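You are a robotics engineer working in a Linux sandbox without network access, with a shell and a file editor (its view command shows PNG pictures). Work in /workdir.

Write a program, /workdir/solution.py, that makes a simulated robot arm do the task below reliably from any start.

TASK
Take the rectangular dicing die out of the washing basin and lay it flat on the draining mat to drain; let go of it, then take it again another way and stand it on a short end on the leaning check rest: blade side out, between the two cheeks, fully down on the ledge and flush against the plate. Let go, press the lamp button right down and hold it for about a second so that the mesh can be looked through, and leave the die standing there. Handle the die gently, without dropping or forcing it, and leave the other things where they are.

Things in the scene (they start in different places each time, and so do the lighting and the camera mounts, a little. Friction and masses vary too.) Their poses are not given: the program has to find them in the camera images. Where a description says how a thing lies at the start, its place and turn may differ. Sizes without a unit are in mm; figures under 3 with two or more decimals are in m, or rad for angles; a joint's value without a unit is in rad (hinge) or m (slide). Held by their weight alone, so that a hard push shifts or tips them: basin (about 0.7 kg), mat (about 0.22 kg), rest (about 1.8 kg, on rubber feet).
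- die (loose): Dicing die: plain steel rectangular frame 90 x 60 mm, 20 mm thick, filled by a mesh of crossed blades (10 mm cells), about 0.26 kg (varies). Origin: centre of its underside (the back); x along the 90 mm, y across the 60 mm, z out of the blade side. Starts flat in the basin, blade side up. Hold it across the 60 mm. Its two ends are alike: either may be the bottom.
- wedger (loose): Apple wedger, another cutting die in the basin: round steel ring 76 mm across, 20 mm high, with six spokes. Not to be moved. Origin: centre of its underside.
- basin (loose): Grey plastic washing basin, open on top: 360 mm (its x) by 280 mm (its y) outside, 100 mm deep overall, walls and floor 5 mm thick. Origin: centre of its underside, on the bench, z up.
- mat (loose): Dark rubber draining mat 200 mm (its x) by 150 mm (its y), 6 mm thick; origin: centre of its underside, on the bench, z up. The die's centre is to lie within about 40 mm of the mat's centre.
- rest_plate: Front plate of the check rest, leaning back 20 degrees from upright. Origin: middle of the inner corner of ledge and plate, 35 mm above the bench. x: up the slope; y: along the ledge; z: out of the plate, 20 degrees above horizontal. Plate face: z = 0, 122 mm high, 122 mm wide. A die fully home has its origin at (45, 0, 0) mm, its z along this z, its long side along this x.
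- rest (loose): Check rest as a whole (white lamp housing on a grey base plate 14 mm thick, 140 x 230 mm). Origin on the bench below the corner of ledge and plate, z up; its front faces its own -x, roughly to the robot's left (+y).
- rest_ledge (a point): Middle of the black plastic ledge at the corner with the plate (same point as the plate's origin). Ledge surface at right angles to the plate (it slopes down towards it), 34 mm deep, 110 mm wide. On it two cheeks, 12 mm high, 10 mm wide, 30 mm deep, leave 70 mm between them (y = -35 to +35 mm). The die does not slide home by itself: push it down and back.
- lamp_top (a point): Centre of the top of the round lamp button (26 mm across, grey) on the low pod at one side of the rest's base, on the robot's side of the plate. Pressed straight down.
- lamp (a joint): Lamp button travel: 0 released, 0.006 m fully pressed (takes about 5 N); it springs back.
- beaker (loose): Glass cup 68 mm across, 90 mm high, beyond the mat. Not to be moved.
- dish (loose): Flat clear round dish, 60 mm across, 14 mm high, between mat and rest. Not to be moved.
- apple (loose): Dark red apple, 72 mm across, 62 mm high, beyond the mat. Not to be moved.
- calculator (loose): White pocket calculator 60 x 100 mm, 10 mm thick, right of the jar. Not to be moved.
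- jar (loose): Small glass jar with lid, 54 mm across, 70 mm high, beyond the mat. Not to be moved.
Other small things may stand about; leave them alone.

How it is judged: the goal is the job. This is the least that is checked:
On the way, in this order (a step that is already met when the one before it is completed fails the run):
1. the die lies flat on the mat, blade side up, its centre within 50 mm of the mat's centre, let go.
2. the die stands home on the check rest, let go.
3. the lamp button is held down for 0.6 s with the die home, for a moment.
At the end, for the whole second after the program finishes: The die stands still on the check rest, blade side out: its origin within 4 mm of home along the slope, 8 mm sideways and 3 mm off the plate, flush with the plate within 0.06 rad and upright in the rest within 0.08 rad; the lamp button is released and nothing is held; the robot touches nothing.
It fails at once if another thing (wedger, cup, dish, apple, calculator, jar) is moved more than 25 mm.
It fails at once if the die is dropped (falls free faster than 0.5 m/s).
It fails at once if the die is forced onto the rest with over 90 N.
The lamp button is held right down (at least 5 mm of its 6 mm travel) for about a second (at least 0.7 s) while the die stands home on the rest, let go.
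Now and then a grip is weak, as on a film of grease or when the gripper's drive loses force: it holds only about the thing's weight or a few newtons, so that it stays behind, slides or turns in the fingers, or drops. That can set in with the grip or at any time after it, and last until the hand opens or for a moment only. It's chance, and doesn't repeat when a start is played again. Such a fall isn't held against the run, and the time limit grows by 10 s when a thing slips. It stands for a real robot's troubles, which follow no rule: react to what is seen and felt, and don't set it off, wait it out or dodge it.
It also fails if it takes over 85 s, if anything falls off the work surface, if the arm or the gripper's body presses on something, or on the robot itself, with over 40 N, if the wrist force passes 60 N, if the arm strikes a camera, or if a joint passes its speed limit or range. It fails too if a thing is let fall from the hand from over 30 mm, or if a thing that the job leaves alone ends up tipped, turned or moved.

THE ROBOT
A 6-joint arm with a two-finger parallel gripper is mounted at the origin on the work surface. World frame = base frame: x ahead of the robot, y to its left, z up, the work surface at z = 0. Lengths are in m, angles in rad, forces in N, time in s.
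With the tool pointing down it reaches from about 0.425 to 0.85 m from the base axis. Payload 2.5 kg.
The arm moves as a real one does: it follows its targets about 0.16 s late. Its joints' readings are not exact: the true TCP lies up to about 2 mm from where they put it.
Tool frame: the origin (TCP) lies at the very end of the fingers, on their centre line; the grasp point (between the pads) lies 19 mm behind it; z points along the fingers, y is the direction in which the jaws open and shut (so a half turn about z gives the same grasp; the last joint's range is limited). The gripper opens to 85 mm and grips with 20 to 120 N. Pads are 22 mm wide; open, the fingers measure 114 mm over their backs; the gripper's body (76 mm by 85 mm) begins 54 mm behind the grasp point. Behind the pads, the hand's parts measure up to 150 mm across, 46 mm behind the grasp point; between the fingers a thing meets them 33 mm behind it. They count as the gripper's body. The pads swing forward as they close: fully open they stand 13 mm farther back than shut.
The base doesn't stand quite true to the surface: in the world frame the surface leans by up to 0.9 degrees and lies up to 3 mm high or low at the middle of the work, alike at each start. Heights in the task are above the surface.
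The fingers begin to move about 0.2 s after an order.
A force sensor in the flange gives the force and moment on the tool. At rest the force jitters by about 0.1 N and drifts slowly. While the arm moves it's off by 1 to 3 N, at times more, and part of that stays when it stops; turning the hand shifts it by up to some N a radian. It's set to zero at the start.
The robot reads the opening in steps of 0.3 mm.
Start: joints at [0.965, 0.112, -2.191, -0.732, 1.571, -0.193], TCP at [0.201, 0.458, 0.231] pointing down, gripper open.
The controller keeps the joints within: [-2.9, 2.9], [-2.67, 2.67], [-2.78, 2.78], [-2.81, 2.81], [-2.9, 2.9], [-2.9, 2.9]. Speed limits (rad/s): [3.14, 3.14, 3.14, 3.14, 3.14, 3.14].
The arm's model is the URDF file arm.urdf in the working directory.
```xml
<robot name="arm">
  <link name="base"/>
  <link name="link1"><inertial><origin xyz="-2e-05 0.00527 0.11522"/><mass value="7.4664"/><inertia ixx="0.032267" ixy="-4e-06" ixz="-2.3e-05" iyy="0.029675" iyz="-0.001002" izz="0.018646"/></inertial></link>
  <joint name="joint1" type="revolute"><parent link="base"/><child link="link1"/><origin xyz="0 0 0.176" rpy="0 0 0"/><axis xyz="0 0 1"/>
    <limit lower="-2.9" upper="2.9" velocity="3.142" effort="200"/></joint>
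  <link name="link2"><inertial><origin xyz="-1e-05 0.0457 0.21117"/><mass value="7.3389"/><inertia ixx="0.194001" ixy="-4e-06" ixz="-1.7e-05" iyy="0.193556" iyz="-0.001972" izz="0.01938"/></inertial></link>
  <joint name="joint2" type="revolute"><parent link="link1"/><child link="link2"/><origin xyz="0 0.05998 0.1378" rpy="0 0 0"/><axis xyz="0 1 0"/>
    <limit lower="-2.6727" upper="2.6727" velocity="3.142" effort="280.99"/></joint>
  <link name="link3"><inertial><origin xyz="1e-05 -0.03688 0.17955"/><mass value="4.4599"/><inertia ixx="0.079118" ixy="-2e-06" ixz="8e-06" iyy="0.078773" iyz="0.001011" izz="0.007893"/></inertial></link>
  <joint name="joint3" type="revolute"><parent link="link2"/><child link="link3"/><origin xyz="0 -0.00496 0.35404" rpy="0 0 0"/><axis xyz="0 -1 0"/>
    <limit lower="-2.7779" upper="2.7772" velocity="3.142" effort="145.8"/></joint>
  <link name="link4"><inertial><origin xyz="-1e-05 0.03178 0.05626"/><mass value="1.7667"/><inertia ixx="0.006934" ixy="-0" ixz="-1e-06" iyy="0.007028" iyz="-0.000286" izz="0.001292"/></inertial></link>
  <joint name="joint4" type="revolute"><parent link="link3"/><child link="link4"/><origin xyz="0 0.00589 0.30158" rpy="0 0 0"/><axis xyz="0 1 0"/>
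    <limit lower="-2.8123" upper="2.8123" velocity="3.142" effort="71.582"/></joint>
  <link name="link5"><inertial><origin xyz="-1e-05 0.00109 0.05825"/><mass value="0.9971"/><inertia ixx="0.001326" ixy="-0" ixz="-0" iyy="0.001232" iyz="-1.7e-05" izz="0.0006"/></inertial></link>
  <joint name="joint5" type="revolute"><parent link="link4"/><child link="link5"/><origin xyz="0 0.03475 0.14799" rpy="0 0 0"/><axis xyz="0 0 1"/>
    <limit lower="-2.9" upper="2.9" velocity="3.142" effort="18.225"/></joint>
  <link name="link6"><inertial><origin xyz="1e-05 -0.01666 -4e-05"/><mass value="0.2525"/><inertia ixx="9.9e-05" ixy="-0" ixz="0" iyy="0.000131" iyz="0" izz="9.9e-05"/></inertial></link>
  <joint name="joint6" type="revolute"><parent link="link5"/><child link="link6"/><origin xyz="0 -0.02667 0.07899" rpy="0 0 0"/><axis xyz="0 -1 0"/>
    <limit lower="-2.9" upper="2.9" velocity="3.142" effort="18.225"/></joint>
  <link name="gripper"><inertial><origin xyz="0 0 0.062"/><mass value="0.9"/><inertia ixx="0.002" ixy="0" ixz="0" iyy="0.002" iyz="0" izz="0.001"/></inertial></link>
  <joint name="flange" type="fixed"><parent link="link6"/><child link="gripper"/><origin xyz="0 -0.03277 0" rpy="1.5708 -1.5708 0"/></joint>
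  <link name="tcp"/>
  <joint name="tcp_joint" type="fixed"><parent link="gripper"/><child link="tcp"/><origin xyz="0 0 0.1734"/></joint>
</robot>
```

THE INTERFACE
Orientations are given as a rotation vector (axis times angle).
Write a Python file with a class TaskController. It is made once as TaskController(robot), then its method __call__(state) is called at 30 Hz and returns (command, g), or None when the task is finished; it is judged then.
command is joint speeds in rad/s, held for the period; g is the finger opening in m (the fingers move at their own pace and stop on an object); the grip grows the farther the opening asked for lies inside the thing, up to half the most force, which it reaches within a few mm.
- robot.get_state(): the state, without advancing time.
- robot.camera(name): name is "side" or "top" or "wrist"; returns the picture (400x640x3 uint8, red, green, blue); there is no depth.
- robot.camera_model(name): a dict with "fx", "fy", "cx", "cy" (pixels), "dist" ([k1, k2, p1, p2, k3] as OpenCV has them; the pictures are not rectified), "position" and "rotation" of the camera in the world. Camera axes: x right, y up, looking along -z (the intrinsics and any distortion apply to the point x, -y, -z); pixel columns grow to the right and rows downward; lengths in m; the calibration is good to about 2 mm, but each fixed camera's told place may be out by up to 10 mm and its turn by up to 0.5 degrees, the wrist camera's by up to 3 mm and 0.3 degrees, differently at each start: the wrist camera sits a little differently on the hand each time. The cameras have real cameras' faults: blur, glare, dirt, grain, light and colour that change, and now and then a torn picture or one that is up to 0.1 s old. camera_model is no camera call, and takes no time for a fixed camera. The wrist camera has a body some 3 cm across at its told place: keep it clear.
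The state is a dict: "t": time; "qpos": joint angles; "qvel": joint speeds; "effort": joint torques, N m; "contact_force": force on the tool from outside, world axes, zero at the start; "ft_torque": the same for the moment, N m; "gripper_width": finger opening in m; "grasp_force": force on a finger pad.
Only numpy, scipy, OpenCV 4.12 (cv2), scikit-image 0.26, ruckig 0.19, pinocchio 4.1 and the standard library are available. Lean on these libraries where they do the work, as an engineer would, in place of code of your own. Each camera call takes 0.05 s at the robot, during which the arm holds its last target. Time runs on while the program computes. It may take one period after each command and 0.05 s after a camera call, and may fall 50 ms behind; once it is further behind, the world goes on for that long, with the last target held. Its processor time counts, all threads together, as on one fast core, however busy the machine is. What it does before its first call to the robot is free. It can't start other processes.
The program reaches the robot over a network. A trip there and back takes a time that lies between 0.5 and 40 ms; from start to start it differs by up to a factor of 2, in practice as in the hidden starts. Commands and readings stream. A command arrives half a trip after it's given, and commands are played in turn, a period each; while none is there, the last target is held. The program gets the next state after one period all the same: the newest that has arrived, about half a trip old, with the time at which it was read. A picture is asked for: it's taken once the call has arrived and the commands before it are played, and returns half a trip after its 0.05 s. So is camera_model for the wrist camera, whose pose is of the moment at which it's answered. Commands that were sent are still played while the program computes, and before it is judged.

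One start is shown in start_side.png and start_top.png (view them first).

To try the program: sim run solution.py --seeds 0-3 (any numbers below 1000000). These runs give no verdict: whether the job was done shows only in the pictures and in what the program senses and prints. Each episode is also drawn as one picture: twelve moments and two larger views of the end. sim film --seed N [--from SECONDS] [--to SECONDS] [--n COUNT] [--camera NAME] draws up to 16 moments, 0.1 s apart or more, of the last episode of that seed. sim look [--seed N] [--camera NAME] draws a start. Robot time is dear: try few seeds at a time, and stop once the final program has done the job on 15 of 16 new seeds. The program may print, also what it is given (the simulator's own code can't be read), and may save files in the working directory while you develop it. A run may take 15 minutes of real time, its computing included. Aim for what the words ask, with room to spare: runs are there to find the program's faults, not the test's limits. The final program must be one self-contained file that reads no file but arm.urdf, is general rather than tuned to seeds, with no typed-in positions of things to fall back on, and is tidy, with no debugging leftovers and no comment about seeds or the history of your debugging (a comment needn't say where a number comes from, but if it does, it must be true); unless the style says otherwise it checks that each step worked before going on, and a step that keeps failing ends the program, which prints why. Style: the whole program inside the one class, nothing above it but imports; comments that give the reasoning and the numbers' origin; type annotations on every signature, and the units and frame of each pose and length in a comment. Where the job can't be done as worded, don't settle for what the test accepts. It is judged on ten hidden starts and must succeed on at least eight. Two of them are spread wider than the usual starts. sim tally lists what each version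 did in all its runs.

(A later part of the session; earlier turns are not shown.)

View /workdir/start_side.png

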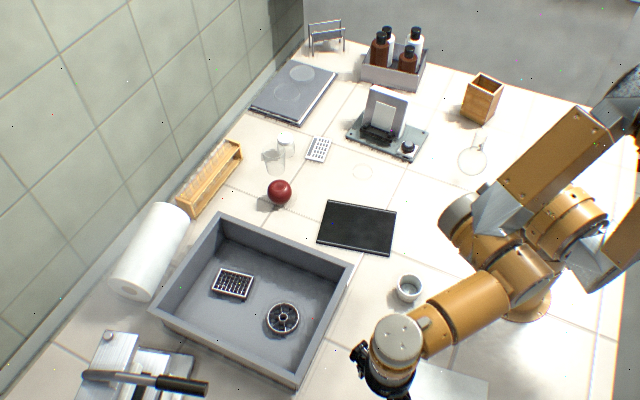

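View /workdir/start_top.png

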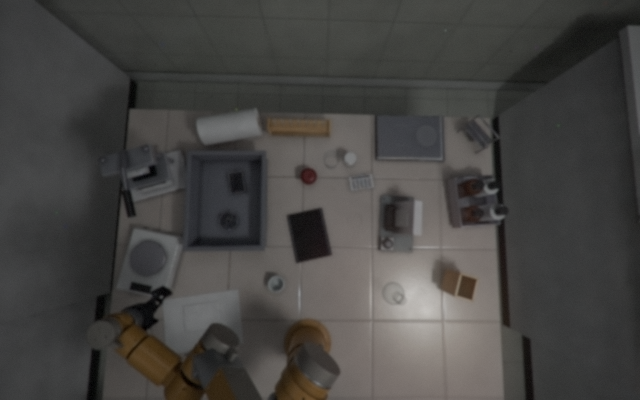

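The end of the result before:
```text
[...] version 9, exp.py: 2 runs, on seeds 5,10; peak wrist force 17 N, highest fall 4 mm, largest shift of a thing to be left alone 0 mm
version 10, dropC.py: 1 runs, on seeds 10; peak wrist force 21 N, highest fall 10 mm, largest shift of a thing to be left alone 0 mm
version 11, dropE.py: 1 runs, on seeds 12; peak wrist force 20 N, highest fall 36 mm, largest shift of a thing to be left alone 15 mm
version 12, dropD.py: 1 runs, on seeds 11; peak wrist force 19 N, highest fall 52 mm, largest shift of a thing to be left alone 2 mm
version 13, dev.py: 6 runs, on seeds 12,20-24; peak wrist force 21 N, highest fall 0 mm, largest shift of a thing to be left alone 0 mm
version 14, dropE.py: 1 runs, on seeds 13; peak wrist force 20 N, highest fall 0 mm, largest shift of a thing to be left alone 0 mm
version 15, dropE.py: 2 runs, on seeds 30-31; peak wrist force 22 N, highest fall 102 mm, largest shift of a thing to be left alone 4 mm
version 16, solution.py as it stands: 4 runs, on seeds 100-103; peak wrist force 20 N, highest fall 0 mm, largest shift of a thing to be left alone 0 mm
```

View /workdir/a.png

```bash
cd /workdir && sed -n 275,600p solution.py
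```

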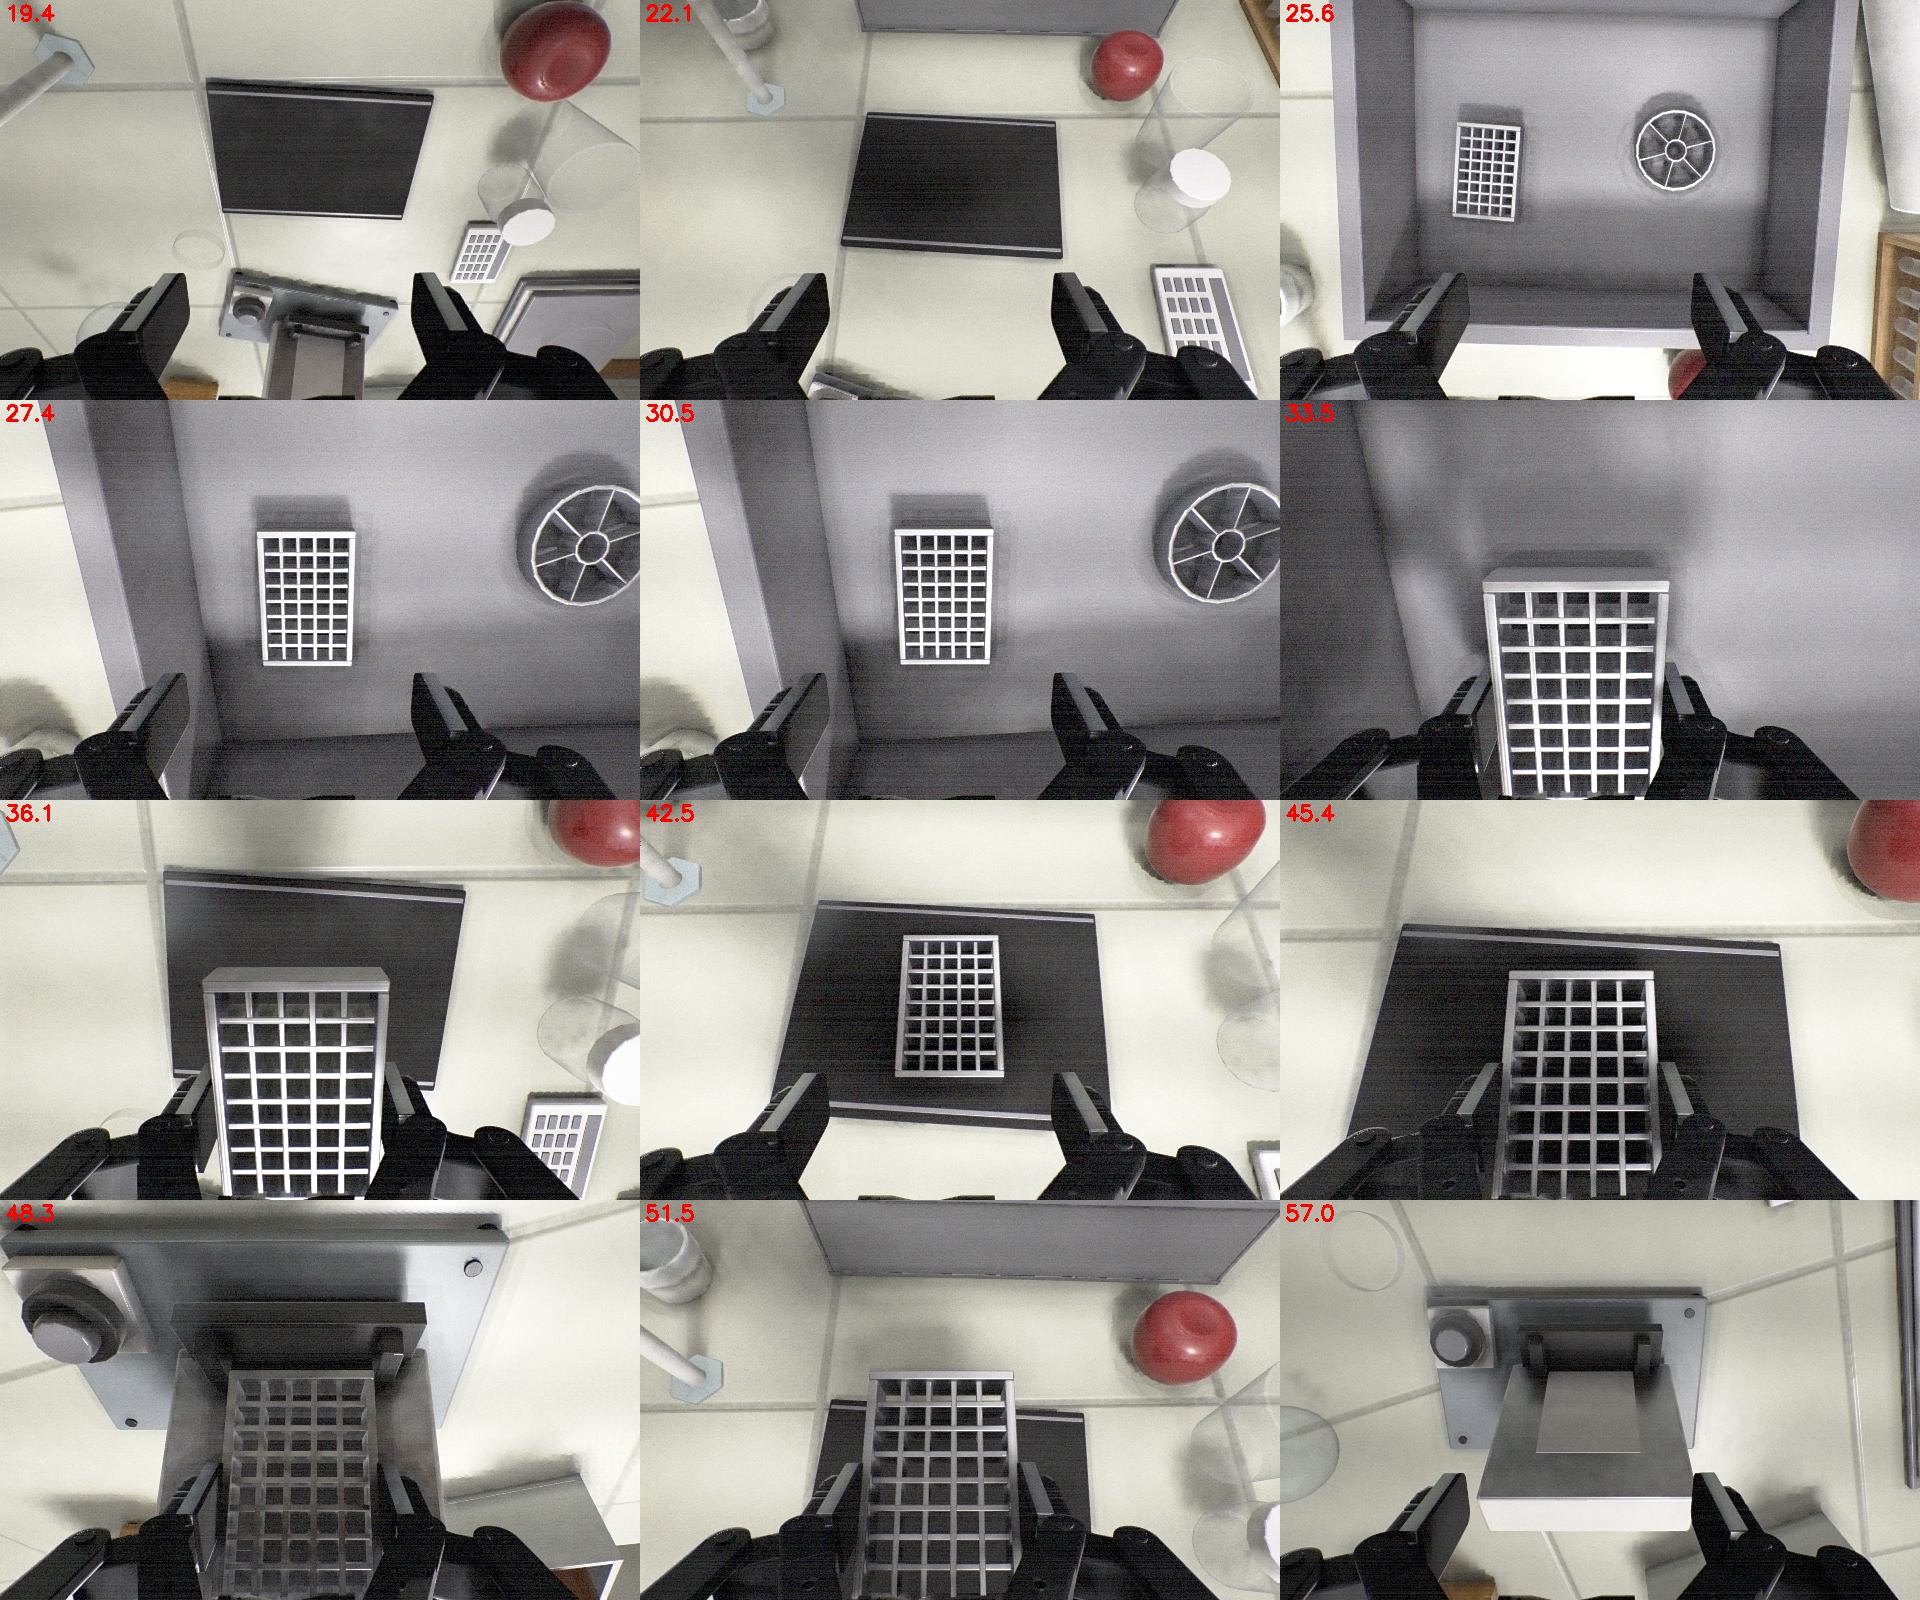

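```text
            self.die, self.held = self.hand() @ self.held, None
            rise = np.clip(self.die[2, 3] - die[2, 3] - 0.001, 0, 0.012)
            yield from self.move([self.pose(-rise * self.UP) @ self.hand()], pace=0.4, guard=8.0)
            raise self.Fault("the die slipped on being lifted")

    def check_held(self, view: View) -> Optional[bool]:
        """Measures where the die is in the hand; returns whether it has stayed put, None if that is unclear."""
        before = self.hand() @ self.held
        # The pads leave it free only to slide along them and to turn about the jaws' axis.
        pivot = self.pose((0, 0, 0.012))  # die's frame: middle of the gripped patch
        guesses = [before @ self.pose((0, 0, -sunk)) @ pivot @ self.pose(pitch=turn) @ np.linalg.inv(pivot)
                   for sunk in (0, 0.008) for turn in sorted(np.arange(-0.9, 1, 0.15), key=abs)]
        slack = (0.01, 0.005, 0.01, 0.01, 0.05, 0.01)
        die, score = self.match_die(view, guesses, (0.03, 0.003), slack)
        upright = self.unpose(before)[4] > 0.9  # rad of pitch
        if not upright:
            # Glare on an end row makes the next cell fit as well, but a level die doesn't slide lengthwise.
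            unmoved, rival = self.fit(view, before, self.die_marks, slack, (3, 2, 2))
            if rival > score - 0.1:
                die, score = unmoved, rival
        if score > (self.CLEARLY if upright else self.SEEN):
            self.held = np.linalg.solve(self.hand(), die)
            change = self.unpose(np.linalg.solve(before, die))
            return bool(np.linalg.norm(change[[0, 2]]) < 0.006 and abs(change[4]) < 0.1)
        # An upright die's mesh may be too faint to trust a search. Just ask whether the blades show
        # where they were better than they do half a cell further on.
        there, *beside = (self.fit(view, before @ self.pose((x, 0, 0)), self.die_marks, (0.001,) * 6, (2, 1))[1]
                          for x in (0, -0.005, 0.005))
        return True if there > max(beside) + 0.15 else None

    def lay_on_mat(self) -> Steps:
        """Lays the die in the middle of the mat, one end towards the rest, ready for the second grip."""
        def over(height: float) -> np.ndarray:
            """The hand in the world, with the die `height` above the 6 mm mat."""
            # A die that has turned in the fingers is levelled only as far as the hand may lean:
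            # beyond that its body would meet the mat, or its camera the basin.
            lean = self.unpose(np.linalg.inv(self.held))[4]
            tilt = np.clip(lean, -0.85, 0.25) - lean
            place = self.mat[:3, 3] + (0.006 + height + 0.045 * abs(np.sin(tilt))) * self.UP
            return self.pose(place, self.FRONT, tilt) @ np.linalg.inv(self.held)

        yield from self.move([self.raised(self.hand(), 0.13), over(0.12)], pace=0.75)  # over the basin's rim
        view = yield from self.look()
        if self.check_held(view) is False:
            self.say("the die has shifted in the fingers; allowing for it")
        yaws = self.unpose(self.mat)[3] + np.radians(np.arange(-8, 9, 2))
        [(mat, _)] = self.search([view], self.mat_marks, self.mat[:2, 3], (0.04, 0.04), 0.002, yaws)
        mat, score = self.fit(view, mat, self.mat_marks, (0.01, 0.01, 0.003, 0.05, 0.001, 0.001), (6, 3, 2))
        if score > 0:  # the die hides up to a third of the outline; the rough place will do otherwise
            self.mat = mat
        yield from self.move([over(0.01)], pace=0.75, guard=10.0)
        if (yield from self.touch(-self.UP, 0.006, 0.025, 3.5)) is None:
            raise self.Fault("the mat was not felt")
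        yield from self.release()

    def stand_on_rest(self) -> Steps:
        """Lowers the die between the cheeks onto the ledge, then slides it back to the plate."""
        def off(up: float, out: float) -> np.ndarray:
            """The hand in the world, with the die this far from home along the plate's x and z."""
            # Its top leans out a little: the foot then meets the plate first, and the top follows by itself.
            return self.rest @ self.home @ self.pose((-up, 0, out), pitch=0.015) @ np.linalg.inv(self.held)

        # The die's foot comes in well above the 12 mm cheeks.
        yield from self.move([self.raised(self.hand(), 0.08), off(0.034, 0.04), off(0.024, 0.011)], pace=0.75)
        if not self.check_held((yield from self.look())):
            raise self.Fault("the die has shifted in the fingers")  # it is gripped afresh on the mat
        yield from self.move([off(0.022, 0.006), off(0.0075, 0.006)], pace=0.6, guard=6.0)
        slope, _, normal = (self.rest @ self.plate)[:3, :3].T  # the plate's axes in the world
        # About 10 N from the front shifts the rest, so each push is light, and the ledge is
        # unloaded before the second, lest its friction add to it.
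        ledge = yield from self.touch(-slope, 0.004, 0.018, 3.5, ease=True)
        plate = yield from self.touch(-normal, 0.003, 0.012, 3.0)
        if ledge is None or plate is None:
            # The push went well past home, so the die stands on the rest and slid in the fingers.
            # Letting go is safer than carrying it off; the next look decides whether it is home.
            self.say("the grip gave way while seating the die")
        yield from self.release()

    def release(self) -> Steps:
        """Lets go of the die where it is and draws the hand back along the fingers."""
        self.die, self.held = self.hand() @ self.held, None
        yield from self.back_off()

    def back_off(self) -> Steps:
        """Frees the hand and draws it back; a die still gripped comes along."""
        if self.held is None:
            yield from self.fingers(self.OPEN)
        hand = self.forward(self.joints)
        if hand[2, 3] < 0.14:  # world z; anything higher is clear already
            try:
                yield from self.move([hand @ self.pose((0, 0, 0.09))], pace=0.8, guard=np.inf)
            except self.Fault as fault:  # the next round starts from wherever this leaves things
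                self.say(str(fault))

    def press_lamp(self) -> Steps:
        """Presses the button with the shut fingers, to its stop, for a second."""
        def over(height: float) -> np.ndarray:
            """The hand in the world, `height` over the button, its narrow side to the housing."""
            # The button's top in the rest's frame, measured in wrist pictures and by touch.
            return self.rest @ self.pose((-0.022, -0.106, 0.0475 + height), np.pi / 2)

        self.opening = 0.0
        yield from self.move([over(0.12), over(0.008)])
        # The spring takes about 5 N, so 8 N is the stop. Its 6 mm give tells it from a rigid part.
        give = yield from self.touch(-self.UP, 0.006, 0.022, 8.0, hold=0.9)
        if give is None or give < 0.0025:
            raise self.Fault("the lamp button did not go down")
        self.say(f"lamp held down, {give * 1000:.1f} mm of travel felt")
        yield from self.move([over(0.12)], guard=45.0)  # N; the press lets up on the way

    # ------------------------------------------------------------------ poses

    @staticmethod
    def pose(xyz: Sequence[float] = (0, 0, 0), yaw: float = 0.0, pitch: float = 0.0, roll: float = 0.0) -> np.ndarray:
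        """A shift in the parent frame, then turns about z, the new y and the newest x."""
        out = np.eye(4)
        out[:3, :3] = pin.rpy.rpyToMatrix(float(roll), float(pitch), float(yaw))
        out[:3, 3] = xyz
        return out

    @staticmethod
    def unpose(pose: np.ndarray) -> np.ndarray:
        """x, y, z, yaw, pitch and roll, in the pose's own parent frame."""
        return np.r_[pose[:3, 3], pin.rpy.matrixToRpy(pose[:3, :3].copy())[::-1]]

    @staticmethod
    def apart(a: np.ndarray, b: np.ndarray) -> float:
        """Horizontal distance of two poses in the world."""
        return float(np.linalg.norm(a[:2, 3] - b[:2, 3]))

    def raised(self, pose: np.ndarray, height: float) -> np.ndarray:
        """A pose in the world, lifted to at least this world z."""
        return self.pose(max(0.0, height - pose[2, 3]) * self.UP) @ pose

    def forward(self, joints: np.ndarray) -> np.ndarray:
        """The hand in the world at these joint angles."""
        pin.framesForwardKinematics(self.model, self.data, joints)
        return self.data.oMf[self.tcp].homogeneous @ self.FLIP

    def hand(self) -> np.ndarray:
        """The hand in the world, as the joints read now."""
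        return self.forward(np.array(self.state["qpos"]))

    def inverse(self, hand: np.ndarray) -> np.ndarray:
        """Joint angles near the present ones for a hand pose in the world (damped Newton steps)."""
        joints = self.joints.copy()
        for _ in range(20):
            now = self.forward(joints)
            error = np.r_[hand[:3, 3] - now[:3, 3], pin.log3(hand[:3, :3] @ now[:3, :3].T)]
            if np.abs(error).max() < 1e-6:
                break
            jac = pin.computeFrameJacobian(self.model, self.data, joints, self.tcp, pin.LOCAL_WORLD_ALIGNED)
            joints += np.linalg.solve(jac.T @ jac + 1e-5 * np.eye(6), jac.T @ error)
        if np.abs(error).max() > 1e-3 or (np.abs(joints) > self.limits).any():
            raise self.Fault("a pose is out of the arm's reach")
        return joints

    # ------------------------------------------------------------------ motion

    def step(self, joints: np.ndarray) -> Steps:
        """One period towards these joint angles, watching the grip."""
        speeds = (joints - self.joints) / self.PERIOD
        speeds /= max(1.0, np.abs(speeds).max() / 2.5)  # rad/s, under the limit of 3.14
        self.joints = self.joints + speeds * self.PERIOD
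        yield speeds
        if self.held is not None and self.state["gripper_width"] < 0.053:  # the pads have closed past its 60 mm
            self.die, self.held = self.hand() @ self.held, None
            raise self.Fault("the die slipped out of the fingers")

    def wait(self, seconds: float) -> Steps:
        for _ in range(round(seconds / self.PERIOD)):
            yield from self.step(self.joints)

    def settle(self) -> Steps:
        """Waits out the arm's lag of 0.16 s and its swing."""
        yield from self.wait(0.3)
        for _ in range(15):
            if np.abs(self.state["qvel"]).max() < 0.015:  # rad/s, just above the readings' noise
                break
            yield from self.wait(self.PERIOD)

    def fingers(self, opening: float) -> Steps:
        """Opens or shuts the fingers: they start after 0.2 s and cover the 25 mm in another 0.25 s."""
        self.opening = opening
        yield from self.wait(0.6)
        for _ in range(20):
            if abs(self.state["gripper_width"] - opening) < 0.002 or self.state["grasp_force"] > self.FIRM:
                break
            yield from self.wait(self.PERIOD)

    def travel(self, goal: np.ndarray) -> Steps:
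        """Takes the empty hand to a pose in the world, over the top of things unless it is near."""
        start = self.forward(self.joints)
        if self.apart(start, goal) < 0.1:
            yield from self.move([goal])
            return
        path = [self.raised(start, self.CLEAR), self.raised(goal, self.CLEAR), goal]
        # A long straight line would cut in close to the base: bend it out to 0.5 m from its axis.
        middle = self.unpose(path[0]) / 2 + self.unpose(path[1]) / 2
        radius = np.linalg.norm(middle[:2])
        if self.apart(start, goal) > 0.5 and radius < 0.45:
            middle[:2] *= 0.5 / radius
            path.insert(1, self.pose(middle[:3], *middle[3:]))
        yield from self.move(path)

    def move(self, path: Sequence[np.ndarray], pace: float = 1.0, guard: float = 25.0) -> Steps:
        """Moves the hand through poses in the world, along straight minimum-jerk legs.

        `pace` scales the speed. Legs overlap in time, which rounds the corners. A force change
        over `guard` (N) is a fault; the default lies above what turning the hand does to the reading.
        """
        points = np.array([self.unpose(pose) for pose in (self.forward(self.joints), *path)])
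        bearing = np.arctan2(points[:, 1], points[:, 0])  # turn the way that joint 6 can go
        points[:, 3] = bearing + (points[:, 3] - bearing + np.pi) % (2 * np.pi) - np.pi
        legs = np.diff(points, axis=0)
        legs = legs[np.abs(legs).max(axis=1) > 1e-4]
        if len(legs) == 0:
            return
        length, turn = np.linalg.norm(legs[:, :3], axis=1), np.linalg.norm(legs[:, 3:], axis=1)
        # Such a leg peaks at 1.875 d / T and 5.77 d / T^2; allow 0.6 m/s, 1.8 m/s^2, 2 rad/s, 6 rad/s^2.
        lasts = np.max([1.875 * length / 0.6, np.sqrt(5.77 * length / 1.8),
                        1.875 * turn / 2.0, np.sqrt(5.77 * turn / 6.0)], axis=0).clip(0.2) / pace
        starts = np.r_[0, np.cumsum(lasts[:-1] - 0.3 * np.minimum(lasts[:-1], lasts[1:]))]
        zero = np.mean(self.forces, axis=0)
        for t in np.arange(self.PERIOD, starts[-1] + lasts[-1] + self.PERIOD, self.PERIOD):
            u = np.clip((t - starts) / lasts, 0, 1)
            at = points[0] + (u**3 * (10 - 15 * u + 6 * u**2)) @ legs
            yield from self.step(self.inverse(self.pose(at[:3], *at[3:])))
            if np.linalg.norm(self.forces[-1] - zero) > guard:
                for _ in range(4):  # the target runs ahead of the arm: take that lead back
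                    yield from self.step(np.array(self.state["qpos"]))
                raise self.Fault("the hand met something")

    def touch(self, direction: np.ndarray, speed: float, reach: float, force: float,
              hold: float = 0.0, ease: bool = False) -> Steps:
        """Creeps along a world direction until `force` opposes it, for at most `reach`.

        Then keeps up that force for `hold` seconds and, with `ease`, backs off until it is gone.
        Returns how far the hand went under load, or None if it met nothing. The arm is stiff
        (about 20 N/mm) and late, hence speeds of a few mm/s.
        """
        def load() -> float:
            return float((zero - np.mean(list(self.forces)[-2:], axis=0)) @ direction)

        def reached() -> float:
            return float((self.hand() - start)[:3, 3] @ direction)

        def go(distance: float) -> "TaskController.Steps":
            yield from self.step(self.inverse(self.pose(distance * direction) @ start))

        yield from self.settle()
        yield from self.wait(0.1)
        zero = np.mean(self.forces, axis=0)  # the reading shifts with every move, so zero it here
        start, stride = self.forward(self.joints), speed * self.PERIOD
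        gone = free = 0.0
        while load() < force:
            if gone > reach:
                return None
            if load() < 1.2:  # N, about twice the noise
                free = reached()
            gone += stride
            yield from go(gone)
        gone = reached()  # take back the target's lead
        give = gone - free
        for _ in range(max(6, round(hold / self.PERIOD))):
            if hold and load() < force:
                gone += stride / 2
            yield from go(gone)
        for _ in range(15 * ease):
            if load() < force:
                break
            gone -= stride
            yield from go(gone)
        return give

    # ------------------------------------------------------------------ models
    # A model is an array of marks in the thing's frame, a row each: a point on an edge (m),
    # the edge's direction, and the direction of its brighter side (zero for a thin bright line).
    # The methods here take their lengths in mm.

    @staticmethod
    def line(a: Sequence[float], b: Sequence[float], bright: Sequence[float], spacing: float = 4.0) -> np.ndarray:
        along = np.subtract(b, a)
        length = np.linalg.norm(along)
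        count = max(2, round(length / spacing))
        points = np.linspace(a, b, 2 * count + 1)[1::2] / 1000
        return np.c_[points, np.tile(along / length, (count, 1)), np.tile(bright, (count, 1))]

    @staticmethod
    def arc(centre: Sequence[float], radius: float, degrees: Sequence[float]) -> np.ndarray:
        """Part of the outline of a dark, level disc."""
        angles = np.radians(degrees)
        out = np.c_[np.cos(angles), np.sin(angles), 0 * angles]
        return np.c_[(centre + radius * out) / 1000, np.cross((0, 0, 1), out), out]

    def rectangle(self, x: float, y: float, z: float, spacing: float) -> np.ndarray:
        """The outline of a dark, level rectangle of half sizes x and y, at height z."""
        return np.vstack([self.line((-x, k * y, z), (x, k * y, z), (0, k, 0), spacing) for k in (-1, 1)]
                         + [self.line((k * x, -y, z), (k * x, y, z), (k, 0, 0), spacing) for k in (-1, 1)])

    @staticmethod
    def carry(pose: np.ndarray, marks: np.ndarray) -> np.ndarray:
        """Marks taken from a pose's frame to its parent frame."""
        out = (marks.reshape(-1, 3) @ pose[:3, :3].T).reshape(-1, 9)
        out[:, :3] += pose[:3, 3]
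        return out

    def model_rest(self) -> np.ndarray:
        """The rest's edges that show from above its front; sizes the task omits were measured in wrist pictures."""
        line, arc = self.line, self.arc
        on_plate = [  # plate's frame
            line((122, -52, 0), (122, 52, 0), (1, 0, 0)),  # top edge, against the white housing
            line((88.7, -30, 0), (88.7, 30, 0), (-1, 0, 0)),  # white window, top
            line((3.7, -24, 0), (3.7, 24, 0), (1, 0, 0)),  # white window, bottom
            line((-12.3, -52, 33.5), (-12.3, 52, 33.5), (0, 0, 1))]  # ledge, lower front edge
        for k in (-1, 1):
            on_plate += [line((18, k * 33.2, 0), (82, k * 33.2, 0), (0, -k, 0)),  # window's sides
                         line((0, k * 55, 12), (0, k * 55, 32), (0, k, 0))]  # ledge's ends
        on_base = [  # rest's frame
            line((-52.4, -112, 0), (-52.4, 72, 0), (-1, 0, 0), 16),  # base, front; sparse, as it is often in shadow
            line((25, -135, 12), (75, -135, 12), (0, -1, 0), 8),  # base, sides
            line((-45, 95, 12), (19, 95, 12), (0, 1, 0), 8),
            line((-45.8, -124, 12), (-45.8, -84, 12), (1, 0, 0)),  # white pod: front, side, back
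            line((-42, -80.3, 24), (0, -80.3, 24), (0, -1, 0)),
            line((3.1, -92, 24), (3.1, -83, 24), (-1, 0, 0)),
            line((3.1, -129, 24), (3.1, -121, 24), (-1, 0, 0)),
```

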